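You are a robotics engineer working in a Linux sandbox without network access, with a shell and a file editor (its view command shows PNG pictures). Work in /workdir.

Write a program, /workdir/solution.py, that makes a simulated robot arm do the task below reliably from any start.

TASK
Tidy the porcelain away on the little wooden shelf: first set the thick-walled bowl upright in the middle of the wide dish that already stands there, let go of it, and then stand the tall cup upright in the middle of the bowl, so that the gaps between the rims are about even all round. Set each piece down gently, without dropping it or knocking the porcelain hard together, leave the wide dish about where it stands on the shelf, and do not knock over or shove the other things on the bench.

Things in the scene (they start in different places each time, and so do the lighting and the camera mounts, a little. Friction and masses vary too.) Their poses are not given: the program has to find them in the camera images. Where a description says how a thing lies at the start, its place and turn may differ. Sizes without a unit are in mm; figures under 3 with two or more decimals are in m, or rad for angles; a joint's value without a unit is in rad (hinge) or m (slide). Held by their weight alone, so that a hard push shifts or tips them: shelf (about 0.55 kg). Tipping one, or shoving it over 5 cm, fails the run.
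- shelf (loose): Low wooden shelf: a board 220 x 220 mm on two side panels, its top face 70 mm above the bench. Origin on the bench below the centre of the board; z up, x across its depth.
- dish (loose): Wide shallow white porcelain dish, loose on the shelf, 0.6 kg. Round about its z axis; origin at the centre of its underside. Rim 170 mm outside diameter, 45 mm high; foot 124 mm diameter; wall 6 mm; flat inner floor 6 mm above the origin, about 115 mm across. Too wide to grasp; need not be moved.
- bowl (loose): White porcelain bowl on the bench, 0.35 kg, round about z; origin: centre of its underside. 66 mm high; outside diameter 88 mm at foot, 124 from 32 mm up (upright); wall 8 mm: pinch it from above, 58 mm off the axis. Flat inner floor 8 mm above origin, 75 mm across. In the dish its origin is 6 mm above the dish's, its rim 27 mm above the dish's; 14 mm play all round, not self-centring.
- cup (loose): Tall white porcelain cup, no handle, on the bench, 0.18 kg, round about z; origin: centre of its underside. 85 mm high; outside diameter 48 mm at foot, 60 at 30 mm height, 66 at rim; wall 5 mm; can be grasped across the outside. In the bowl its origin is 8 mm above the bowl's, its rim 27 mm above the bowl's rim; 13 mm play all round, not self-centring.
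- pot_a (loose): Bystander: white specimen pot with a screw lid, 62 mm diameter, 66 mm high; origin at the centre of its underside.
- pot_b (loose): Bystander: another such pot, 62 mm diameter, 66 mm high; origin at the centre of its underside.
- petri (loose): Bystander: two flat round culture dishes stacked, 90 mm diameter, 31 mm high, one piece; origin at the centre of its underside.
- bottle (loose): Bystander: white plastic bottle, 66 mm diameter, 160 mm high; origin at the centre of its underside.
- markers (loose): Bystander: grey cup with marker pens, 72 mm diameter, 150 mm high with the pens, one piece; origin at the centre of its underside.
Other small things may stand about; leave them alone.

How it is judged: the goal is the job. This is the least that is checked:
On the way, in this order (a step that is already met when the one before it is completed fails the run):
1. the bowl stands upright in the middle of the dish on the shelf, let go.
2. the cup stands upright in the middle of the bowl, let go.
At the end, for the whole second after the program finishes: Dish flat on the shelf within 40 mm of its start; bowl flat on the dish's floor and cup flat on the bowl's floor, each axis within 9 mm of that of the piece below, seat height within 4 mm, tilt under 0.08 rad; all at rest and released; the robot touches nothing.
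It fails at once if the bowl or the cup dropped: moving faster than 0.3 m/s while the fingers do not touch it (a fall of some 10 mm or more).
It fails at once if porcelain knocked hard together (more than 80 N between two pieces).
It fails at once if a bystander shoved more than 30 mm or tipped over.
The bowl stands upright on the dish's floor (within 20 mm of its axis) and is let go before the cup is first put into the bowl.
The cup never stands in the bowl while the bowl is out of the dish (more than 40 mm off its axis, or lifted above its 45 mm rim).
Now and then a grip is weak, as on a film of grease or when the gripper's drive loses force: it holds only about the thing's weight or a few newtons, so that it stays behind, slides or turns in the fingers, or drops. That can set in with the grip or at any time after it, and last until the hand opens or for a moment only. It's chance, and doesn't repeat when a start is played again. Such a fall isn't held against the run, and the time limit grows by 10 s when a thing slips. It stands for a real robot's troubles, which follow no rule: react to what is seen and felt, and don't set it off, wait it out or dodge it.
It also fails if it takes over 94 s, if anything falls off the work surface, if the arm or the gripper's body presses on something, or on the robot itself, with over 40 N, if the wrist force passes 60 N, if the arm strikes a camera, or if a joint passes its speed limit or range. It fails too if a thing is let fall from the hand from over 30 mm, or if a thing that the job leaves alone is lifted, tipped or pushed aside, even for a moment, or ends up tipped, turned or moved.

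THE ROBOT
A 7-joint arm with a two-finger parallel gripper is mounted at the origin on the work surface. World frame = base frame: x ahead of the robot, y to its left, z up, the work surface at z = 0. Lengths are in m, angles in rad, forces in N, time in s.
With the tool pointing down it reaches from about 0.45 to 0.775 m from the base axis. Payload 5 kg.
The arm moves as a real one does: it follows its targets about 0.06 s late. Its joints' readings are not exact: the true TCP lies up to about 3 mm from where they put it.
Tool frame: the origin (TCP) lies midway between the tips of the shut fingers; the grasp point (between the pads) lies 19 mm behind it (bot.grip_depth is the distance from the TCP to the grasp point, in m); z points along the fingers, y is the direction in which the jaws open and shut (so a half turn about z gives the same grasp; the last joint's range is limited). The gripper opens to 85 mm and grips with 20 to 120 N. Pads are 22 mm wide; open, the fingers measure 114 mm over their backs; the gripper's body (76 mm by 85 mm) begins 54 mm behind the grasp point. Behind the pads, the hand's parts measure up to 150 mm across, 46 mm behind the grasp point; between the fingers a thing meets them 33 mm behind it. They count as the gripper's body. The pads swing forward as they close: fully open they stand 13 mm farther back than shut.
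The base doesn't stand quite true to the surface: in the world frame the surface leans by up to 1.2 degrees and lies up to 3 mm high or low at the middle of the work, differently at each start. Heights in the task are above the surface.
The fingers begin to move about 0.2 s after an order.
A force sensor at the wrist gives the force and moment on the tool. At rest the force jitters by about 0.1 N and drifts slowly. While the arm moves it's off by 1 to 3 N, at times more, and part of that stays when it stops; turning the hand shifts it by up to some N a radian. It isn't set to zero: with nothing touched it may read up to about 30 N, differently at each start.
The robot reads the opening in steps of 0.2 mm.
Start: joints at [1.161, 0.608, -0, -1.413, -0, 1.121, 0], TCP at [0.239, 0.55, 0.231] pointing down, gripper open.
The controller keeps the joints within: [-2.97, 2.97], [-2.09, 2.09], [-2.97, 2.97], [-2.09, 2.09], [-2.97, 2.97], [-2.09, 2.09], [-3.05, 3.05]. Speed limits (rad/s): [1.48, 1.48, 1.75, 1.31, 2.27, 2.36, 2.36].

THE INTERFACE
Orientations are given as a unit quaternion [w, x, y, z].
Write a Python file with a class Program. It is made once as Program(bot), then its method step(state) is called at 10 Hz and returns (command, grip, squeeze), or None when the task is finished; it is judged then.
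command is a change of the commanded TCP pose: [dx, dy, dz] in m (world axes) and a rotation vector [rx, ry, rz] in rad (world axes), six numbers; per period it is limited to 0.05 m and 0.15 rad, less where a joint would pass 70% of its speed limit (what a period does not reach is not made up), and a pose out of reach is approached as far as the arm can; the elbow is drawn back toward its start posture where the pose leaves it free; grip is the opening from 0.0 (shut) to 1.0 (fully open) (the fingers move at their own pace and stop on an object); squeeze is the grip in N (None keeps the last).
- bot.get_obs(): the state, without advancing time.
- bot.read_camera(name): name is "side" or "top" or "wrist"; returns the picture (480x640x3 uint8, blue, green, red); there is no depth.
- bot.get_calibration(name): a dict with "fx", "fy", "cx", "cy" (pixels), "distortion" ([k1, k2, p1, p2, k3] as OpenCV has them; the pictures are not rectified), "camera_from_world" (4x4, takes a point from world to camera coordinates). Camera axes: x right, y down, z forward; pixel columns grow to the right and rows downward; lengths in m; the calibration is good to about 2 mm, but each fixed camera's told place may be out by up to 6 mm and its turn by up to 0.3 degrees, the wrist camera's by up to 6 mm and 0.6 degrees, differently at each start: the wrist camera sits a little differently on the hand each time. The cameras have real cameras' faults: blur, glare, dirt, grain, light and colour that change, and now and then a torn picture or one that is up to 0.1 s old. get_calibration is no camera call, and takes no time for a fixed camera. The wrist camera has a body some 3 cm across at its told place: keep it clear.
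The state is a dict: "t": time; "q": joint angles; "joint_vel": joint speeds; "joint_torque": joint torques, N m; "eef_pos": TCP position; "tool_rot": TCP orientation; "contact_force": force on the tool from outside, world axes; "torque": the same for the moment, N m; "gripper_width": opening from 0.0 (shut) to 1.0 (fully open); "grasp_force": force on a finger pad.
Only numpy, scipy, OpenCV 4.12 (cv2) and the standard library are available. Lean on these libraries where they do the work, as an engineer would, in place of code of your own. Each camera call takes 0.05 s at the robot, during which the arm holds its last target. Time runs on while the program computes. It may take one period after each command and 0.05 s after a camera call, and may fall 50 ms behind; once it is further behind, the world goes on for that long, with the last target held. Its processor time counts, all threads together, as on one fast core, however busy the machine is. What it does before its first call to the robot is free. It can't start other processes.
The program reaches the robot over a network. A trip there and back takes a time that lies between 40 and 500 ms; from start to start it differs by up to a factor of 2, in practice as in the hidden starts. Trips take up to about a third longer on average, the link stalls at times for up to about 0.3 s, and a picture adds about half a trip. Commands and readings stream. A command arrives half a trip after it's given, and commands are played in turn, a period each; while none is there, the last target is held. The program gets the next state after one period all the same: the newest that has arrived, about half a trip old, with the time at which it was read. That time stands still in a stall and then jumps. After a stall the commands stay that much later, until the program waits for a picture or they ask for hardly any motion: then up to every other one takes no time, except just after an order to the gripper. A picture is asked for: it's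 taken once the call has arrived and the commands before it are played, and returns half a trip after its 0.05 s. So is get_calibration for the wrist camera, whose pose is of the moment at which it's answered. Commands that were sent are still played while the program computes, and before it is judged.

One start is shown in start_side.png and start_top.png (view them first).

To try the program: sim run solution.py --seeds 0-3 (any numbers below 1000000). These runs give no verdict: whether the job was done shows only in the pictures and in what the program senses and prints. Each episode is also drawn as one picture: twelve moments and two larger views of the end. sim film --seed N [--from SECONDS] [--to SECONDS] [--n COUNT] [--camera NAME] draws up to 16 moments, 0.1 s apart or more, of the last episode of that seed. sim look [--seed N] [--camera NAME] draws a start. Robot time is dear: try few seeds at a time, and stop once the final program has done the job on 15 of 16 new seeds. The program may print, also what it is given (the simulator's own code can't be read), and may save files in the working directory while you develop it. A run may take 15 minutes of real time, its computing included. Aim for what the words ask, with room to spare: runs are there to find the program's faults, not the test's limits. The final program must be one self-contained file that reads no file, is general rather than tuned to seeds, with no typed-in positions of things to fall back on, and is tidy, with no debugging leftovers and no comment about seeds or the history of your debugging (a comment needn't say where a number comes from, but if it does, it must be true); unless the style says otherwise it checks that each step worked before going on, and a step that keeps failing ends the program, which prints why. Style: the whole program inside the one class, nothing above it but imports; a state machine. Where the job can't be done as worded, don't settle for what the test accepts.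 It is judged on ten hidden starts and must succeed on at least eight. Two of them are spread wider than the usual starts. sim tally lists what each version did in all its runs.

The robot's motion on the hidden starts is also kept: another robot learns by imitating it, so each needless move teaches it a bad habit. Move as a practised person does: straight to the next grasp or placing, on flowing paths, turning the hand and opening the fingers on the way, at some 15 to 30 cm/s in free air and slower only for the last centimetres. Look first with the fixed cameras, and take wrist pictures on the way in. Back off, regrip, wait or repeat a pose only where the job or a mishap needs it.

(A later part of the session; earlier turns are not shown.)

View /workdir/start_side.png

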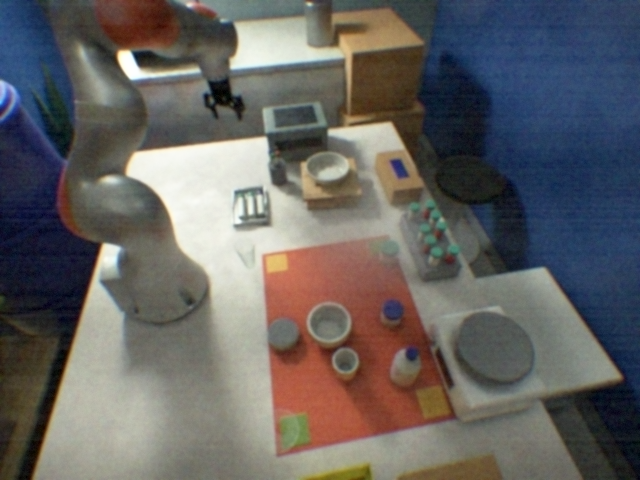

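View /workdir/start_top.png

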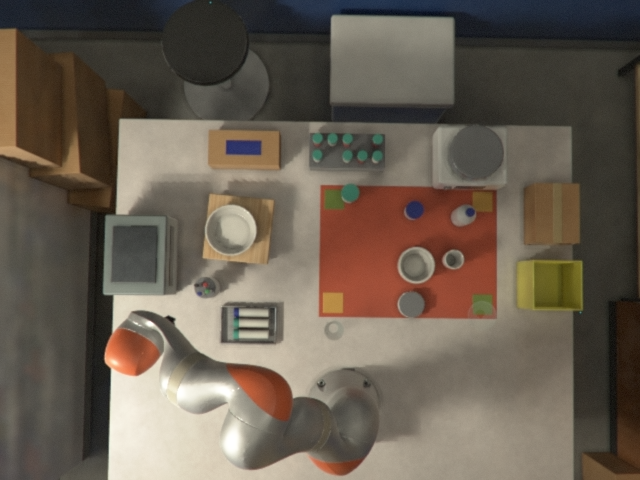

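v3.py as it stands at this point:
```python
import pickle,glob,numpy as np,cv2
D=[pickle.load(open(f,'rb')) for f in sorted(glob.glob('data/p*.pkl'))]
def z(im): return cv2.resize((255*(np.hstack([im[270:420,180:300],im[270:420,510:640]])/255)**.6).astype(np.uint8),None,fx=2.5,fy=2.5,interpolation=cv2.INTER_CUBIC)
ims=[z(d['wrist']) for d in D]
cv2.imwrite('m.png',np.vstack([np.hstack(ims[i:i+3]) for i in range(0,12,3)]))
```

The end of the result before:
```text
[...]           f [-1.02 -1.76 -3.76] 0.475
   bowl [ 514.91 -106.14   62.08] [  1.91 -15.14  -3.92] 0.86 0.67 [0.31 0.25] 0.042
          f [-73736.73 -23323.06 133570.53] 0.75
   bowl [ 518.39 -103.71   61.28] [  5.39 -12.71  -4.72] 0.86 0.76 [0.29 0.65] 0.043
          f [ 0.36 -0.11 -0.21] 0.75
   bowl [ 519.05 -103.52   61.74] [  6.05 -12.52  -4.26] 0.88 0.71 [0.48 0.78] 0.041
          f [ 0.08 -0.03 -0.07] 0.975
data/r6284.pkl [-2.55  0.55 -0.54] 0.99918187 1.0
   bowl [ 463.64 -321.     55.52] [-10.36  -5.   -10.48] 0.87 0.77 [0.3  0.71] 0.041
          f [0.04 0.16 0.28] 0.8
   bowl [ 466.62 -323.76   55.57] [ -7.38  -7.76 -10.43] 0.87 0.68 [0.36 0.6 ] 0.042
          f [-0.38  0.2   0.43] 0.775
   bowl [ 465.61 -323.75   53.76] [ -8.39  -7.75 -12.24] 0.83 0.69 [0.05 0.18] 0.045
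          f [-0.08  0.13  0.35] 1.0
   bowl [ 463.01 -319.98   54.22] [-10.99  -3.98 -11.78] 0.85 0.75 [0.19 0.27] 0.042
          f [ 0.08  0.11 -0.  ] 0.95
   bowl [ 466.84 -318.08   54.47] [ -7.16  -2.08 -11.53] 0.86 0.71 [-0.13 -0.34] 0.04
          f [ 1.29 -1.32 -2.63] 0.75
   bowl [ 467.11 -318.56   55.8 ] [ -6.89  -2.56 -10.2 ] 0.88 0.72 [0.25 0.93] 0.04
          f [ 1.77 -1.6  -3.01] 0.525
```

```bash
cd /workdir; cat > solution.py <<'E'
from collections import deque
from types import SimpleNamespace

import cv2
import numpy as np
from scipy.optimize import least_squares
from scipy.spatial.transform import Rotation


class Program:
    """Stands the bowl in the dish on the shelf, then the cup in the bowl.

    A state machine. Each state is a method that may queue a path and returns the next state;
    that state runs once the path has been played. After "survey", for each of the two pieces:

        approach > sight > grasp > align > touch > release > check

    A hand pose is [x, y, z, yaw] with the tool pointing down. A piece's place is the centre
    of its rim. Lengths are in m.
    """

    PERIOD = 0.1
    SPEED, ACCEL = 0.28, 0.6            # free air
    NEAR_SPEED = 0.07                   # last centimetres
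    TOUCH_SPEED = 0.008                 # feeling for the seat
    TURN_SPEED, ELBOW_SPEED = 1.2, 0.75
    SHOULDER, UPPER_ARM, FOREARM, HAND = 0.36, 0.42, 0.40, 0.30
    REACH = (0.43, 0.765)
    STROKE = 0.085
    SHELF_HEIGHT = 0.07
    BITE = 0.021                        # fingertips below the rim of the piece held
    HOVER = 0.05                        # fingertips above a rim for a wrist picture
    MARGIN = 0.02                       # room kept from other things
    TOUCH_FORCE = 4.0
    CENTRED = 0.005                     # a piece further off the middle is set again
    MAX_TRIES = 4
    CELL = 0.003                        # grid of the plan views made from camera pictures

    def __init__(self, bot):
        self.bot = bot
        self.dish = SimpleNamespace(name="dish", outer=0.085, inner=0.079, height=0.045, floor=0.006)
        self.bowl = SimpleNamespace(name="bowl", outer=0.062, inner=0.054, height=0.066, floor=0.008,
                                    base=self.dish, offset=0.058, held_width=0.008, open_width=0.036,
                                    free_width=0.028, pad_retreat=0.0, squeeze=60.0)
        self.cup = SimpleNamespace(name="cup", outer=0.033, inner=0.028, height=0.085, floor=0.005,
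                                   base=self.bowl, offset=0.0, held_width=0.066, open_width=0.085,
                                   free_width=0.085, pad_retreat=0.006, squeeze=40.0)
        self.piece = self.bowl
        self.bystanders = []            # upright cylinders: x, y, radius, top
        self.grid = np.stack(np.meshgrid(np.arange(0.15, 0.95, self.CELL),
                                         np.arange(-0.7, 0.7, self.CELL), indexing="ij"), -1)
        self.state = "survey"
        self.path = deque()
        self.tries = {}
        self.opening, self.squeeze = self.STROKE, self.bowl.squeeze
        self.holding = False
        self.in_hand = None             # rim centre of the piece held, tool frame
        self.wrist = None               # wrist camera, with the tool frame as its world
        self.obs = self.pose = None
        self.forces = deque(maxlen=4)
        self.timer = 0

    # ------------------------------------------------------------------ state machine

    def step(self, state):
        self.obs = state
        self.forces.append(state["contact_force"])
        if self.pose is None:
            self.pose = self.measured_pose()
        if self.holding and not self.grip_holds():
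            self.state = self.lose_piece()
        while not self.path:
            if self.state is None:
                return None
            self.state = getattr(self, self.state)()
        pose, opening = self.path.popleft()
        if opening is not None:
            self.opening = opening
        move, self.pose = pose - self.pose, pose
        return np.r_[move[:3], 0.0, 0.0, move[3]], self.opening / self.STROKE, self.squeeze

    def retry(self, state, reason):
        """Go to `state` after a mishap, or end the program if that mishap keeps happening."""
        self.tries[reason] = self.tries.get(reason, 0) + 1
        if self.tries[reason] >= self.MAX_TRIES:
            print(f"Giving up: {reason}.")
            return None
        print(f"{self.obs['t']:.1f} s: {reason}; trying again.")
        return state

    def survey(self):
        """Find everything with the fixed cameras and calibrate the wrist camera."""
        views = self.fixed_views()
        for piece, stand in ((self.dish, self.SHELF_HEIGHT), (self.bowl, 0.0), (self.cup, 0.0)):
            piece.place = self.find_rim(views, piece, stand + piece.height)
            if piece.place is None:
                return self.retry("survey", f"the {piece.name} is not to be seen")
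        self.bystanders = self.find_bystanders(*views[0])
        if not self.calibrate_wrist():
            return self.retry("survey", "the wrist camera does not show the fingertips")
        return "approach"

    def approach(self):
        piece = self.piece
        goal = self.best_pose(piece.place, self.grasp_offset(), piece.open_width)
        goal[2] = piece.place[2] + self.HOVER
        self.travel(goal, piece.open_width)
        return "sight"

    def sight(self):
        """Measure the piece from just above it, and go down on it."""
        piece = self.piece
        place = self.measure_rim(self.wrist_view(), piece, piece.place, (0.027, 0.027, 0.015))
        if place is None:
            return self.retry("sight", f"the wrist camera does not find the {piece.name}")
        piece.place = place
        self.in_hand = self.grasp_offset()
        goal = self.pose_for(place, self.in_hand, self.pose[3])
        self.descend(goal, self.BITE + 0.008)
        self.path[-2] = (self.path[-2][0], 0.0)     # the fingers are slow to start
        self.squeeze = piece.squeeze
        self.timer = 0
        return "grasp"

    def grasp(self):
        """Wait for the fingers to close on the piece, then carry it over its base."""
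        piece, base = self.piece, self.piece.base
        self.timer += 1
        if self.grip_holds() and self.obs["grasp_force"] > 0.5 * piece.squeeze:
            self.holding = True
            above = base.place + [0.0, 0.0, piece.height + self.MARGIN + 0.008]
            self.travel(self.best_pose(above, self.in_hand, piece.held_width))
            return "align"
        if self.timer > 25:
            self.let_go()
            self.rise(piece.place[2] + self.HOVER)
            return self.retry("sight", f"the fingers did not get hold of the {piece.name}")
        self.hold()
        return "grasp"

    def align(self):
        """Measure the piece held and its base in one picture, and lower it to just above its seat."""
        piece, base = self.piece, self.piece.base
        view = self.wrist_view()
        held = self.measure_rim(view, piece, self.to_world(self.in_hand), (0.012, 0.006, 0.015))
        if held is None:
            return self.retry("align", f"the {piece.name} is not to be seen in the hand")
        place = self.measure_rim(view, base, base.place, (0.027, 0.027, 0.015), (piece, held))
        if place is None:
            return self.retry("align", f"the wrist camera does not find the {base.name}")
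        base.place = place
        self.in_hand = self.to_tool(held)
        goal = self.pose_for(self.seat() + [0.0, 0.0, 0.005], self.in_hand, self.pose[3])
        self.descend(goal, base.height - base.floor, self.TOUCH_SPEED)
        self.timer = 0
        return "touch"

    def touch(self):
        """Creep down until the base takes the piece's weight."""
        piece = self.piece
        if self.timer == 0:
            self.rest_force = np.median(self.forces, axis=0)
        self.timer += 1
        if self.obs["contact_force"][2] - self.rest_force[2] > self.TOUCH_FORCE:
            self.holding = False
            self.path.append((np.r_[self.pose[:2], self.obs["eef_pos"][2], self.pose[3]], piece.free_width))
            self.timer = 0
            return "release"
        if self.to_world(self.in_hand)[2] < self.seat()[2] - 0.012:
            self.rise(self.pose[2] + piece.base.height + self.MARGIN)
            return self.retry("align", f"the {piece.name} did not meet its seat")
        self.path.append((self.pose - [0.0, 0.0, self.TOUCH_SPEED * self.PERIOD, 0.0], None))
        return "touch"

    def release(self):
        piece = self.piece
        self.timer += 1
        if self.width() > piece.held_width + 0.008:
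            piece.place = self.seat()
            self.rise(piece.place[2] + self.HOVER)
            return "check"
        if self.timer > 25:
            print(f"Giving up: the fingers do not let go of the {piece.name}.")
            return None
        self.hold()
        return "release"

    def check(self):
        """See that the piece stands in the middle of its base."""
        piece, base = self.piece, self.piece.base
        view = self.wrist_view()
        place = self.measure_rim(view, piece, piece.place, (0.018, 0.018, 0.009))
        if place is None:
            return self.retry("check", f"the {piece.name} is not to be seen in the {base.name}")
        piece.place = place
        below = self.measure_rim(view, base, base.place, (0.009, 0.009, 0.006), (piece, place))
        if below is not None:
            base.place = below
        error = place - self.seat()
        off = np.hypot(*error[:2])
        print(f"The {piece.name} stands {off * 1000:.1f} mm off the middle of the {base.name}.")
        if off > self.CENTRED:
            return self.retry("approach", f"the {piece.name} is off the middle")
        if piece is self.cup:
            return None
        self.piece = self.cup
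        return "approach"

    def lose_piece(self):
        self.holding = False
        self.path.clear()
        return self.retry("approach", f"the {self.piece.name} slipped from the fingers")

    # ------------------------------------------------------------------ hand and piece

    def width(self):
        return self.obs["gripper_width"] * self.STROKE

    def grip_holds(self):
        return -0.005 < self.width() - self.piece.held_width < 0.012

    def let_go(self):
        self.holding = False
        self.opening = self.piece.open_width
        self.hold(5)

    def grasp_offset(self):
        """Where the rim centre of the piece should lie in the tool frame."""
        return np.array([0.0, -self.piece.offset, -self.BITE - self.piece.pad_retreat])

    def seat(self):
        """Where the rim centre of the piece lies when it stands in the middle of its base."""
        base = self.piece.base
        return base.place + [0.0, 0.0, base.floor - base.height + self.piece.height]

    def tool_frame(self):
        frame = np.eye(4)
        frame[:3, :3] = Rotation.from_quat(self.obs["tool_rot"], scalar_first=True).as_matrix()
        frame[:3, 3] = self.obs["eef_pos"]
        return frame

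    def measured_pose(self):
        frame = self.tool_frame()
        azimuth = np.arctan2(frame[1, 3], frame[0, 3])
        turn = np.arctan2(frame[1, 0], frame[0, 0]) - azimuth
        return np.r_[frame[:3, 3], azimuth + (turn + np.pi) % (2 * np.pi) - np.pi]

    @staticmethod
    def axes(yaw):
        """The tool's axes at this yaw; the matrix is its own inverse."""
        c, s = np.cos(yaw), np.sin(yaw)
        return np.array([[c, s, 0.0], [s, -c, 0.0], [0.0, 0.0, -1.0]])

    def to_world(self, point):
        return self.pose[:3] + self.axes(self.pose[3]) @ point

    def to_tool(self, point):
        return self.axes(self.pose[3]) @ (point - self.pose[:3])

    def pose_for(self, point, offset, yaw):
        """The pose that brings `offset` (tool frame) to `point` (world)."""
        return np.r_[point - self.axes(yaw) @ offset, yaw]

    # ------------------------------------------------------------------ planning

    def obstacles(self):
        """Everything the hand has to miss, as upright cylinders: x, y, radius, top."""
        things = [[*p.place[:2], p.outer, p.place[2]] for p in (self.dish, self.bowl, self.cup)
                  if self.holding != (p is self.piece) or p is not self.piece]
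        shelf = [*self.dish.place[:2], 0.17, self.SHELF_HEIGHT]
        return np.array(things + [shelf] + self.bystanders)

    def clearance(self, poses, width, things):
        """Room between each thing and the hand, with what it holds, at each pose."""
        finger = width / 2 + 0.007
        parts = [[0.0, 0.0, 0.05, 0.07], [0.071, -0.025, 0.025, 0.12]]     # x, y, radius, underside
        for side in (-1, 1):
            parts += [[0.0, side * finger, 0.013, 0.0], [0.0, side * (finger + 0.008), 0.02, 0.04]]
        if self.holding:
            x, y, z = self.in_hand
            parts.append([x, y, self.piece.outer, -z - self.piece.height])
        x, y, radius, underside = np.array(parts).T[:, :, None]
        px, py, pz, yaw = poses.T[:, :, None, None]
        c, s = np.cos(yaw), np.sin(yaw)
        beside = np.hypot(px + c * x + s * y - things[:, 0], py + s * x - c * y - things[:, 1])
        return np.maximum(beside - radius - things[:, 2], pz + underside - things[:, 3]).min(axis=1)

    def best_pose(self, point, offset, width):
        """The pose with `offset` at `point` that is in reach, has room and needs least turning."""
        turns = np.linspace(-2.6, 2.6, 105)
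        poses = np.array([self.pose_for(point, offset, np.arctan2(point[1], point[0]) + t) for t in turns])
        things = self.obstacles()
        things = things[np.hypot(*(things[:, :2] - point[:2]).T) > 0.03]
        room = self.clearance(poses, width, things).min(axis=1)
        radius = np.hypot(poses[:, 0], poses[:, 1])
        beyond = np.maximum(self.REACH[0] - radius, radius - self.REACH[1] + 0.02)
        turn_now = self.pose[3] - np.arctan2(self.pose[1], self.pose[0])
        cost = (np.abs(turns - turn_now) + 0.3 * np.abs(turns)
                + 150 * np.maximum(self.MARGIN - room, 0) + 60 * np.maximum(beyond, 0))
        return poses[cost.argmin()]

    @staticmethod
    def blend(start, corner, end):
        u = np.linspace(0.0, 1.0, 25)[:, None]
        return (1 - u) ** 2 * start + 2 * u * (1 - u) * corner + u ** 2 * end

    def arc(self, goal, top, rounding):
        """Up, round the robot's base at height `top` and down to `goal`, with rounded corners."""
        start, end = (np.r_[np.hypot(*p[:2]), np.arctan2(p[1], p[0]), p[2:]] for p in (self.pose, goal))
        first, last = start.copy(), end.copy()
        first[2] = last[2] = top
        middle = (first + last) / 2
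        points = np.vstack([
            start,
            self.blend(first + rounding * (start - first), first, first + rounding * (middle - first)),
            np.linspace(first + rounding * (middle - first), last + rounding * (middle - last), 25),
            self.blend(last + rounding * (middle - last), last, end)])
        radius, azimuth = points[:, 0], points[:, 1]
        return np.c_[radius * np.cos(azimuth), radius * np.sin(azimuth), points[:, 2:]]

    def travel(self, goal, opening=None):
        """Queue the lowest, roundest arc to `goal` that clears everything."""
        things, width = self.obstacles(), opening or self.piece.held_width
        wanted = np.minimum(self.clearance(np.array([self.pose, goal]), width, things).min(axis=0) - 0.003,
                            self.MARGIN)
        lowest = max(self.pose[2], goal[2])
        arcs = (self.arc(goal, lowest + lift, rounding)
                for lift in np.arange(0.0, 0.16, 0.015) for rounding in (0.9, 0.6, 0.3))
        for points in arcs:
            if (self.clearance(points, width, things) >= wanted).all():
                break
        if opening is not None:
            self.opening = opening
        self.follow(points)
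        self.hold()

    def descend(self, goal, straight, end_speed=0.0):
        """Queue a curve down to `goal` whose last `straight` is vertical and slow at the end."""
        over = goal + [0.0, 0.0, straight, 0.0]
        corner = over.copy()
        corner[2] = (over[2] + self.pose[2]) / 2
        points = np.vstack([self.blend(self.pose, corner, over), np.linspace(over, goal, 25)])
        self.follow(points, np.where(points[:, 2] < goal[2] + 0.015, self.NEAR_SPEED, self.SPEED))

    def rise(self, height):
        goal = self.pose.copy()
        goal[2] = height
        self.follow(np.linspace(self.pose, goal, 25))
        self.hold()

    def hold(self, periods=1):
        pose = self.path[-1][0] if self.path else self.pose
        self.path.extend([(pose, None)] * periods)

    def follow(self, points, speed=SPEED):
        """Queue the poses along `points`, one a period, within the limits of speed and acceleration."""
        span = np.hypot(np.hypot(points[:, 0], points[:, 1]), points[:, 2] + self.HAND - self.SHOULDER)
        elbow = np.arccos(np.clip((span ** 2 - self.UPPER_ARM ** 2 - self.FOREARM ** 2)
                                  / (2 * self.UPPER_ARM * self.FOREARM), -1.0, 1.0))
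        length = np.max([np.linalg.norm(np.diff(points[:, :3], axis=0), axis=1),
                         np.abs(np.diff(points[:, 3])) * self.SPEED / self.TURN_SPEED,
                         np.abs(np.diff(elbow)) * self.SPEED / self.ELBOW_SPEED], axis=0) + 1e-7
        along = np.r_[0.0, np.cumsum(length)]
        fine = np.linspace(0.0, along[-1], 200)
        limit = np.interp(fine, along, np.broadcast_to(speed, along.shape))
        limit[[0, -1]] = 0.0
        v = np.sqrt((limit ** 2 + 2 * self.ACCEL * np.abs(fine[:, None] - fine)).min(axis=1))
        time = np.r_[0.0, np.cumsum(2 * np.diff(fine) / (v[1:] + v[:-1]))]
        ticks = np.linspace(0.0, time[-1], int(time[-1] / self.PERIOD) + 2)[1:]
        reached = np.interp(ticks, time, fine)
        poses = np.array([np.interp(reached, along, column) for column in points.T]).T
        self.path.extend((pose, None) for pose in poses)

    # ------------------------------------------------------------------ fixed cameras

    def fixed_views(self):
        return [(self.bot.read_camera(name), self.bot.get_calibration(name)) for name in ("top", "side")]

    @staticmethod
    def project(camera, points):
        frame = camera["camera_from_world"]
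        local = points @ frame[:3, :3].T + frame[:3, 3]
        flat = local[..., :2] / local[..., 2:]
        square = (flat ** 2).sum(axis=-1, keepdims=True)
        flat = flat * (1 + camera["distortion"][0] * square + camera["distortion"][1] * square ** 2)
        return flat * [camera["fx"], camera["fy"]] + [camera["cx"], camera["cy"]]

    @staticmethod
    def sample(image, pixels):
        return cv2.remap(image, pixels.astype(np.float32), None, cv2.INTER_LINEAR)

    def plan_view(self, image, camera, height):
        """The logarithm of the picture, as seen on a level plane at this height."""
        points = np.dstack([self.grid, np.full(self.grid.shape[:2], height)])
        return self.sample(np.log(cv2.GaussianBlur(image.astype(np.float32), (0, 0), 0.6) + 8),
                           self.project(camera, points))

    def ring_score(self, image, camera, piece, height):
        """How well a white rim with a shaded wall inside fits at each cell of the grid."""
        pad, gap = 40, 0.011
        plan = cv2.copyMakeBorder(self.plan_view(image, camera, height), *[pad] * 4, cv2.BORDER_REPLICATE)
        bright = (plan[..., 0] + plan[..., 1]) / (2 * 0.12)
        warm = (plan[..., 2] - plan[..., 0]) / 0.3
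        rows, columns = self.grid.shape[:2]

        def shifted(layer, angle, distance):
            i, j = (pad + round(distance * f(angle) / self.CELL) for f in (np.cos, np.sin))
            return layer[i:i + rows, j:j + columns]

        radius, score = (piece.outer + piece.inner) / 2, 0.0
        for angle in np.linspace(0.0, 2 * np.pi, 24, endpoint=False):
            rim = shifted(bright, angle, radius)
            inside = np.clip(rim - shifted(bright, angle, radius - gap), -1, 1)
            outside = np.clip(rim - shifted(bright, angle, radius + gap), -1, 1)
            colour = np.clip(shifted(warm, angle, radius + gap) - shifted(warm, angle, radius - gap), -1, 1)
            score = score + inside + (outside + np.minimum(inside, outside)) / 2 + colour
        return cv2.GaussianBlur(score / (3 * 24), (0, 0), 0.8)

    def find_rim(self, views, piece, height):
        """The place at which the fixed cameras agree on the piece's rim, or None."""
        scores = [self.ring_score(*view, piece, height) for view in views]
        slack = cv2.getStructuringElement(cv2.MORPH_ELLIPSE, (17, 17))
        agreed = scores[0] + cv2.dilate(scores[1], slack)
        radius = np.linalg.norm(self.grid, axis=-1)
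        agreed[(radius < self.REACH[0] - 0.08) | (radius > self.REACH[1] + 0.06)] = 0.0
        best = np.unravel_index(agreed.argmax(), agreed.shape)
        if agreed[best] < 0.5:
            return None
        near = np.linalg.norm(self.grid - self.grid[best], axis=-1) < 0.025
        spots = [self.grid[near][score[near].argmax()] for score in scores]
        return np.r_[np.mean(spots, axis=0), height]

    def find_bystanders(self, image, camera):
        """Pots by their wide blue or green lids; the bottle and the pens by their small caps."""
        found = []
        for height, radius, areas in ((0.066, 0.033, (18e-4, 50e-4)), (0.16, 0.038, (0.4e-4, 16e-4))):
            plan = self.plan_view(image, camera, height)
            cool = plan[..., :2].max(axis=-1) - plan[..., 2]
            _, _, stats, centres = cv2.connectedComponentsWithStats((cool > 0.3).astype(np.uint8))
            for area, centre in zip(stats[1:, cv2.CC_STAT_AREA] * self.CELL ** 2, centres[1:]):
                if areas[0] < area < areas[1]:
                    found.append([*(self.grid[0, 0] + centre[::-1] * self.CELL), radius, height])
        return found

    # ------------------------------------------------------------------ wrist camera

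    def calibrate_wrist(self):
        """Correct the camera's told place on the hand by where it sees the open fingertips."""
        image = self.bot.read_camera("wrist")
        camera = dict(self.bot.get_calibration("wrist"))
        camera["camera_from_world"] = camera["camera_from_world"] @ self.tool_frame()
        half, front, tip = self.STROKE / 2, 0.0105, -0.013
        edges = np.array([[[-0.004, -half, tip], [0.007, -half, tip]],
                          [[front, -half - 0.0015, tip], [front, -half - 0.005, tip]],
                          [[0.007, half, tip], [-0.004, half, tip]],
                          [[front, half + 0.005, tip], [front, half + 0.002, tip]]])
        points = np.vstack([np.linspace(a, b, 10) for a, b in edges])
        tangents = np.repeat(edges[:, 1] - edges[:, 0], 10, axis=0)
        shift, support = self.fit_edges(image, camera, points, tangents, (0.012, 0.01, 0.009), 0.001)
        frame = camera["camera_from_world"]
        frame[:3, 3] += frame[:3, :3] @ shift
        self.wrist = camera
        return support > 0.7

    def wrist_view(self):
        image = self.bot.read_camera("wrist")
        self.obs = self.bot.get_obs()
        frame = self.wrist["camera_from_world"] @ np.linalg.inv(self.tool_frame())
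        return image, dict(self.wrist, camera_from_world=frame)

    def measure_rim(self, view, piece, guess, span, cover=None):
        """The rim centre within `span` of `guess`, or None. `cover`: a piece in front, and its place."""
        image, camera = view
        angle = np.linspace(0.0, 2 * np.pi, 60, endpoint=False)
        outward = np.c_[np.cos(angle), np.sin(angle), 0 * angle]
        around = np.cross([0.0, 0.0, 1.0], outward)
        points = guess + np.vstack([outward * piece.outer, outward * piece.inner])
        tangents = np.vstack([-around, around])
        pixels = self.project(camera, points)
        seen = ((pixels > 0) & (pixels < image.shape[1::-1])).all(axis=1)
        if cover is not None:
            front, place = cover
            rim = place + outward * front.outer
            outline = cv2.convexHull(self.project(camera, np.vstack([rim, rim - [0.0, 0.0, front.height / 2]]))
                                     .astype(np.float32))
            seen &= [cv2.pointPolygonTest(outline, pixel, True) < -4 for pixel in pixels]
        if seen.sum() < 20:
            return None
        shift, support = self.fit_edges(image, camera, points[seen], tangents[seen], span, 0.002)
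        return guess + shift if support > 0.35 else None

    def fit_edges(self, image, camera, points, tangents, span, pitch):
        """The shift that lays an outline on the picture's edges, and the share of it that fits.

        The picture is brighter to the right of each tangent.
        """
        grey = image[..., :2].astype(np.float32).mean(axis=-1)
        grey = np.sqrt(grey / (np.percentile(grey[::8, ::8], 90) + 1))
        along = self.project(camera, points + 1e-3 * tangents) - self.project(camera, points)
        normals = np.c_[-along[:, 1], along[:, 0]] / np.linalg.norm(along, axis=1, keepdims=True)

        def gradient(blur):
            smooth = cv2.GaussianBlur(grey, (0, 0), blur)
            return cv2.merge([cv2.Sobel(smooth, -1, 1, 0), cv2.Sobel(smooth, -1, 0, 1)]) / 8

        steps = [np.arange(-s, s + 1e-6, p) for s, p in zip(span, (pitch, pitch, 2 * pitch))]
        shifts = np.stack(np.meshgrid(*steps), -1).reshape(-1, 3)
        slopes = (self.sample(gradient(2.0), self.project(camera, shifts[:, None] + points)) * normals).sum(-1)
        shift = shifts[np.tanh(slopes / 0.008).mean(axis=1).argmax()]

        sharp = gradient(1.3)
        for search in (6.0, 3.5):
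            offsets = np.arange(-search, search + 0.1, 0.25)
            lines = self.project(camera, points + shift)[:, None] + offsets[:, None] * normals[:, None]
            slopes = (self.sample(sharp, lines) * normals[:, None]).sum(-1)
            peak = slopes.argmax(axis=1)
            clear = (peak > 0) & (peak < len(offsets) - 1) & (slopes.max(axis=1) > 0.004)
            edges = lines[np.arange(len(points)), peak]

            def misfit(trial, start=shift):
                across = ((self.project(camera, points + trial) - edges) * normals).sum(-1)
                return np.r_[across[clear], (trial - start) / 0.005]

            fit = least_squares(misfit, shift, loss="cauchy", x_scale=1e-3)
            shift = fit.x
        return shift, (np.abs(fit.fun[:-3]) < 2.0).sum() / len(points)
E
python3 - <<'E'
s=open('/workdir/solution.py').read()
s=s.replace("""                  if self.holding != (p is self.piece) or p is not self.piece]""","""                  if not (self.holding and p is self.piece)]""")
open('/workdir/solution.py','w').write(s)
E
cat > tail.py <<'E'


_Base = Program
import pickle as _pk, os as _os, time as _tm
class Program(_Base):
    def __init__(s, bot):
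        super().__init__(bot); s.L=[]; s.F=[]; s.V=[]; s.tag='%d_%d'%(_tm.time(),_os.getpid())
    def fit_edges(s,*a):
        r=super().fit_edges(*a); s.F.append((s.obs['t'],s.state,a,r,s.pose.copy()))
        print('   fit %.1f %s'%(s.obs['t'],s.state),(r[0]*1e3).round(1),round(r[1],2),len(a[2])); return r
    def fixed_views(s):
        v=super().fixed_views(); s.V.append(v); return v
    def step(s,st):
        r=super().step(st)
        s.L.append((st,s.state,s.pose.copy(),s.opening,len(s.path)))
        if r is None:
            print('tag',s.tag,'in_hand',s.in_hand)
            _pk.dump(dict(L=s.L,F=s.F,V=s.V,wrist=s.wrist,by=s.bystanders),open('/workdir/data/run_%s.pkl'%s.tag,'wb'))
        return r
E
cat > t1.py <<'E'
import pickle,glob,numpy as np,cv2,time
from solution import Program
np.set_printoptions(precision=3,suppress=True,linewidth=170)
D=[pickle.load(open(f,'rb')) for f in sorted(glob.glob('data/p*.pkl'))];ims=[]
for d in D:
    class B:
        def read_camera(s,n): return d[n]
        def get_calibration(s,n): return d[n+'_c']
        def get_obs(s): return d['st']
    p=Program(B());t=time.process_time();p.step(d['st']);print(p.state,p.dish.place,p.bowl.place,p.cup.place,len(p.path),p.path[-1][0],round(time.process_time()-t,2))
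    im=cv2.resize(d['top'],None,fx=1.5,fy=1.5)
    for x,y,r,h in p.obstacles():
        a=np.linspace(0,6.3,30);cv2.polylines(im,[(1.5*p.project(d['top_c'],np.c_[x+r*np.cos(a),y+r*np.sin(a),h+0*a])).astype(np.int32)],0,(0,255,255) if h>.15 else (255,0,255))
    cv2.polylines(im,[(1.5*p.project(d['top_c'],np.array([q[0][:3] for q in p.path]))).astype(np.int32)],0,(255,0,0))
    ims.append(im[195:525,225:825])
cv2.imwrite('m.png',np.vstack([np.hstack(ims[i:i+3]) for i in range(0,12,3)]))
E
python3 t1.py
```

View /workdir/m.png

```text
sight [0.641 0.298 0.115] [ 0.516 -0.101  0.066] [ 0.423 -0.238  0.085] 36 [ 0.505 -0.158  0.116 -0.194] 0.2
sight [0.644 0.211 0.115] [ 0.489 -0.068  0.066] [ 0.546 -0.406  0.085] 35 [ 0.481 -0.126  0.116 -0.139] 0.18
sight [0.611 0.085 0.115] [ 0.588 -0.157  0.066] [ 0.602 -0.335  0.085] 40 [ 0.573 -0.213  0.116 -0.261] 0.18
sight [0.531 0.31  0.115] [ 0.473 -0.317  0.066] [ 0.488 -0.019  0.085] 45 [ 0.44  -0.366  0.116 -0.592] 0.18
sight [0.531 0.298 0.115] [ 0.44  -0.295  0.066] [ 0.474 -0.178  0.085] 44 [ 0.407 -0.343  0.116 -0.591] 0.18
sight [0.516 0.191 0.115] [ 0.479 -0.34   0.066] [ 0.575 -0.214  0.085] 46 [ 0.445 -0.387  0.116 -0.618] 0.18
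sight [0.546 0.341 0.115] [ 0.506 -0.299  0.066] [ 0.555 -0.121  0.085] 45 [ 0.476 -0.349  0.116 -0.535] 0.18
sight [0.59  0.283 0.115] [ 0.647 -0.032  0.066] [ 0.471 -0.35   0.085] 36 [ 0.644 -0.09   0.116 -0.05 ] 0.19
sight [0.474 0.224 0.115] [ 0.435 -0.122  0.066] [ 0.405 -0.269  0.085] 36 [ 0.403 -0.171  0.116 -0.575] 0.19
sight [0.614 0.263 0.115] [ 0.566 -0.407  0.066] [ 0.591 -0.175  0.085] 50 [ 0.532 -0.455  0.116 -0.624] 0.19
sight [0.566 0.287 0.115] [ 0.471 -0.421  0.066] [ 0.417 -0.103  0.085] 50 [ 0.432 -0.464  0.116 -0.729] 0.19
sight [0.642 0.25  0.115] [ 0.431 -0.382  0.066] [ 0.498 -0.187  0.085] 48 [ 0.392 -0.425  0.116 -0.726] 0.18
```

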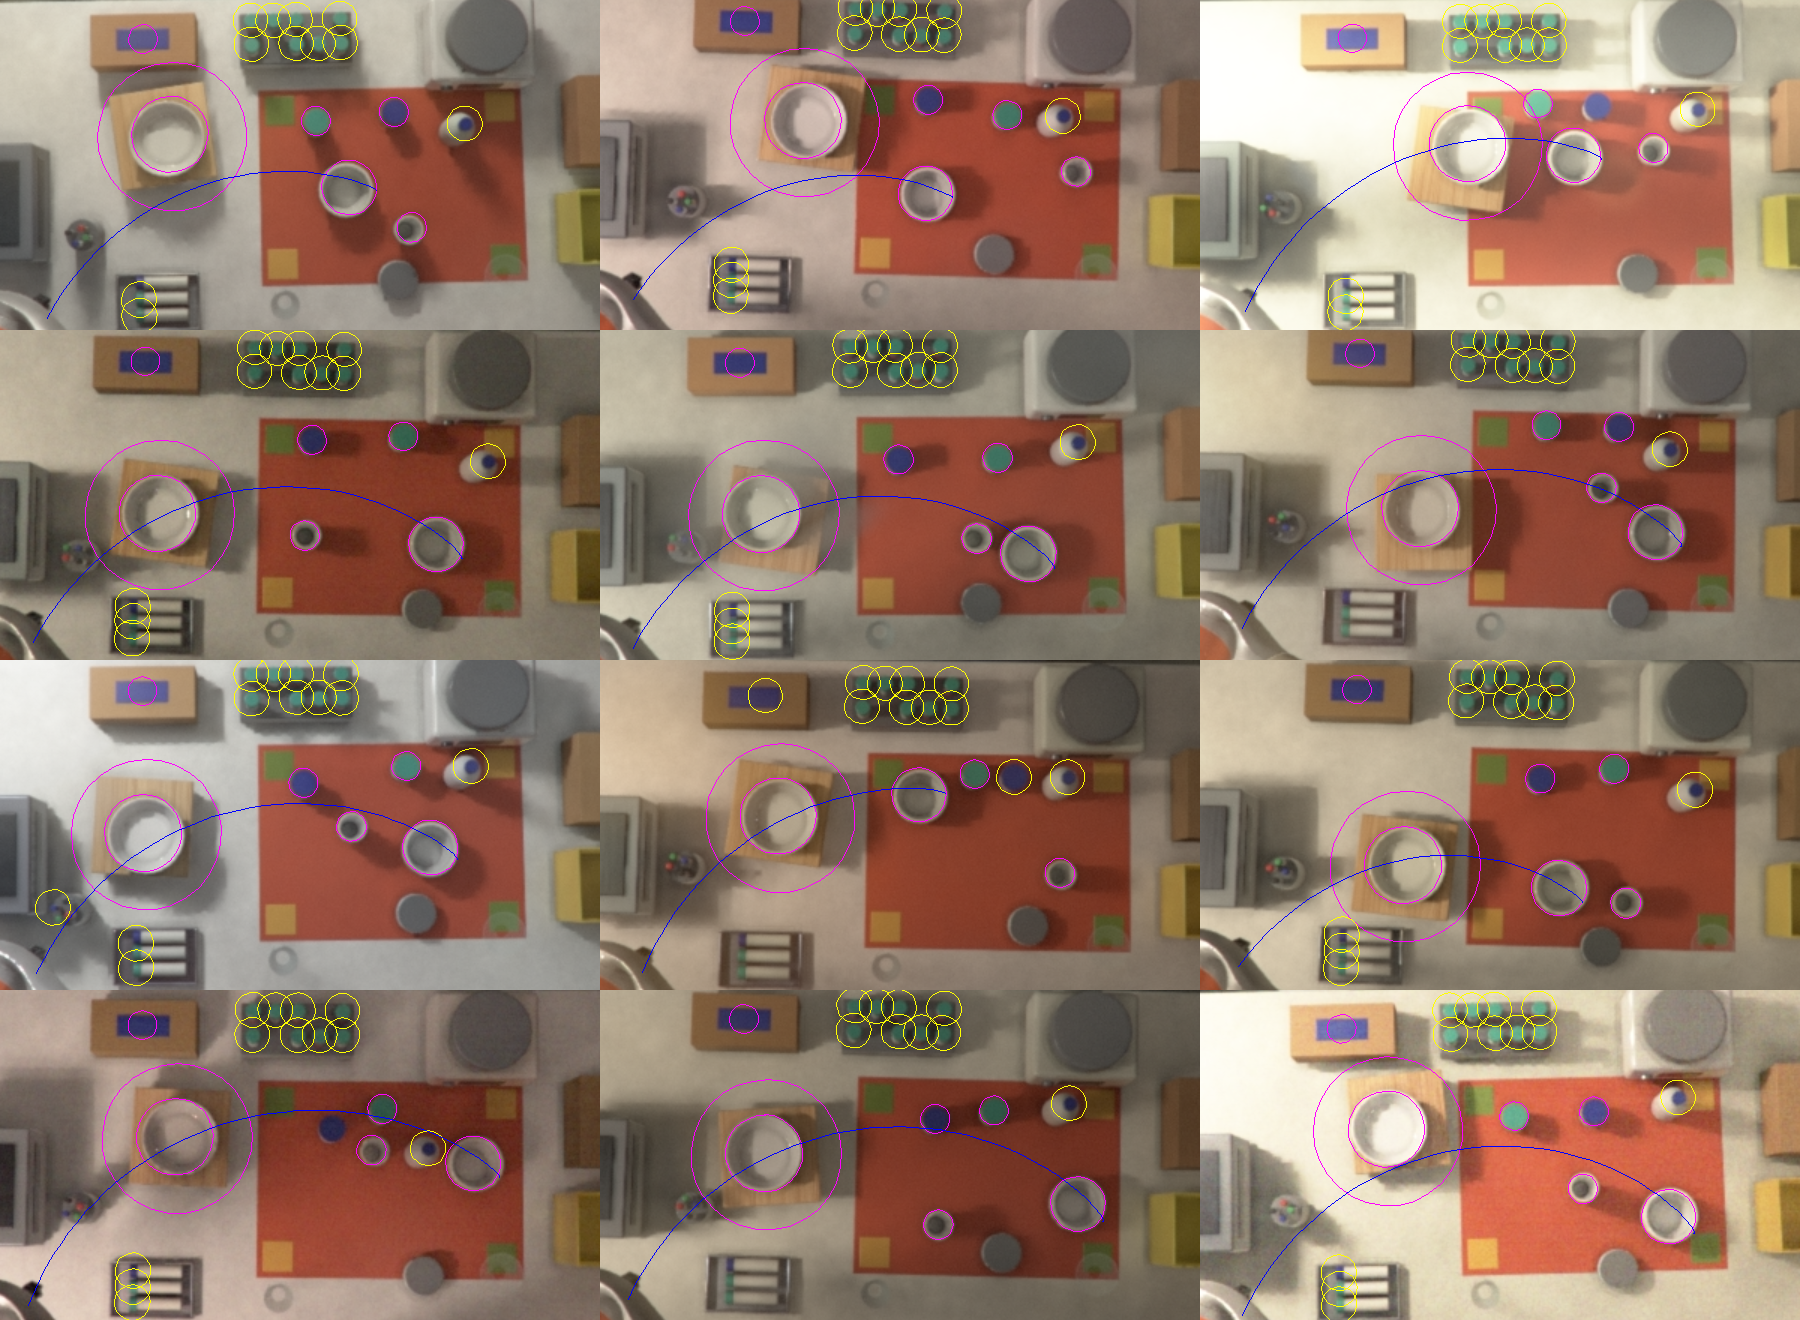

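```bash
cd /workdir; python3 - <<'E'
s=open('/workdir/solution.py').read()
s=s.replace("(0.066, 0.033, (18e-4, 50e-4)), (0.16, 0.038, (0.4e-4, 16e-4))","(0.066, 0.033, (12e-4, 50e-4)), (0.16, 0.038, (0.4e-4, 14e-4))")
s=s.replace("""            cool = plan[..., :2].max(axis=-1) - plan[..., 2]
""","""            tint = plan[..., :2] - plan[..., 2:]
            cool = (tint - np.median(tint[::4, ::4], axis=(0, 1))).max(axis=-1)
""")
s=s.replace("""        spots = [self.grid[near][score[near].argmax()] for score in scores]
        return np.r_[np.mean(spots, axis=0), height]""","""        return np.r_[self.grid[near][scores[0][near].argmax()], height]""")
s=s.replace("""        piece.place = place
        self.in_hand = self.grasp_offset()""","""        if not self.registered:
            self.register(place[:2] - piece.place[:2])
        piece.place = place
        self.in_hand = self.grasp_offset()""")
s=s.replace("""        self.holding = False
        self.in_hand = None ""","""        self.holding = False
        self.registered = False         # whether the top camera's error has been taken out
        self.in_hand = None """)
s=s.replace("""    # ------------------------------------------------------------------ wrist camera
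""","""    def register(self, error):
        \"\"\"The top camera misplaces everything by much the same `error`: take it out.\"\"\"
        for place in (self.dish.place, self.bowl.place, self.cup.place, *self.bystanders):
            place[:2] += error
        self.registered = True

    # ------------------------------------------------------------------ wrist camera
""")
s=s.replace("found.append([*(self.grid[0, 0] + centre[::-1] * self.CELL), radius, height])","found.append(np.r_[self.grid[0, 0] + centre[::-1] * self.CELL, radius, height])")
open('/workdir/solution.py','w').write(s)
E
python3 t1.py >/dev/null; cp m.png m2.png
cat > go.sh <<'E'
cat solution.py tail.py $2 > dev.py; sim run dev.py --seeds $1
E
sh go.sh 0-2
```

```text
seed 0: ran (23.35 s, 0.51 s of it while the program computed)
  peaks (forces smoothed over 0.04 s; joint_speed as a share of its limit): {'wrist_N': 27.99, 'joint_speed': 0.32}
  printed:
       fit 0.0 survey [-4.9  1.4 -2.1] 1.0 40
       fit 6.0 sight [-1.4 -6.5 -4.6] 0.5 120
       fit 11.1 align [-1.1 -1.9 -2.3] 0.56 78
       fit 11.1 align [-2.   2.6 -3.8] 0.41 54
       fit 14.0 check [0.8 0.5 5. ] 0.42 120
       fit 14.0 check [-1.1 -0.3  4.5] 0.55 84
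    The bowl stands 2.1 mm off the middle of the dish.
       fit 16.6 sight [-1.2  1.9 -3.7] 0.47 120
       fit 21.2 align [1.3 6.6 5.9] 0.31 120
    21.2 s: the cup is not to be seen in the hand; trying again.
       fit 21.4 align [1.  5.3 4.6] 0.28 120
    21.4 s: the cup is not to be seen in the hand; trying again.
       fit 21.7 align [1.1 6.  5.3] 0.28 120
    21.7 s: the cup is not to be seen in the hand; trying again.
       fit 22.0 align [1.4 6.7 6. ] 0.32 120
    Giving up: the cup is not to be seen in the hand.
    tag 1799213801_8025 in_hand [ 0.    -0.    -0.027]
seed 1: ran (25.32 s, 0.7 s of it while the program computed)
  peaks (forces smoothed over 0.04 s; joint_speed as a share of its limit): {'wrist_N': 28.29, 'joint_speed': 0.36}
  printed:
       fit 0.0 survey [-4.  -4.2 -1.7] 1.0 40
       fit 5.1 sight [  5.1 -15.8  -4.4] 0.75 120
       fit 9.3 align [-2.  -2.5 -3.1] 0.5 68
       fit 9.3 align [ -3.    2.4 -10.4] 0.91 56
       fit 12.6 check [ 1.1 -0.2  1.6] 0.6 120
       fit 12.6 check [-0.5 -0.1  1.7] 0.65 96
    The bowl stands 1.5 mm off the middle of the dish.
       fit 15.7 sight [-0.3  0.8 -3.4] 0.8 120
       fit 20.5 align [ 0.1 -0.7 -1. ] 0.57 120
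       fit 20.5 align [ 0.1  0.3 -0.4] 0.85 78
       fit 23.9 check [ 0.6 -1.5 -0.3] 0.86 120
       fit 23.9 check [-0.1 -0.1  0.2] 0.78 120
    The cup stands 1.6 mm off the middle of the bowl.
    tag 1799213801_8028 in_hand [-0.00038123  0.00062093 -0.02600791]
seed 2: ran (30.27 s, 0.74 s of it while the program computed)
  peaks (forces smoothed over 0.04 s; joint_speed as a share of its limit): {'wrist_N': 58.59, 'joint_speed': 0.32}
  printed:
       fit 0.0 survey [-6.   0.5 -0.5] 1.0 40
       fit 6.2 sight [ -8.   -5.8 -12.1] 0.62 120
       fit 11.3 align [ 0.5  0.6 -1.9] 0.62 80
       fit 11.3 align [-2.5  1.4  0.7] 0.75 52
       fit 15.5 check [ 0.3 -1.3 -6.1] 0.69 120
       fit 15.5 check [ 0.4 -0.4 -3. ] 0.55 113
    The bowl stands 0.9 mm off the middle of the dish.
       fit 17.8 sight [ 0.7  1.7 -7.9] 0.81 120
    19.8 s: the cup slipped from the fingers; trying again.
       fit 21.0 sight [-0.2 -0.9 -0. ] 0.77 120
       fit 24.9 align [-0.2 -1.1 -1.4] 0.62 120
       fit 24.9 align [ 0.3 -0.4  1.2] 0.82 80
       fit 28.8 check [-0.6  0.6 -0.8] 0.88 120
       fit 28.8 check [-0.1 -0.3 -0.1] 0.82 120
    The cup stands 1.0 mm off the middle of the bowl.
    tag 1799213801_8029 in_hand [-0.00093259  0.00068795 -0.02559734]
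seed 0 drawn, picture: /workdir/pics/film_21_0.png
seed 1 drawn, picture: /workdir/pics/film_21_1.png
seed 2 drawn, picture: /workdir/pics/film_21_2.png
3 run
```

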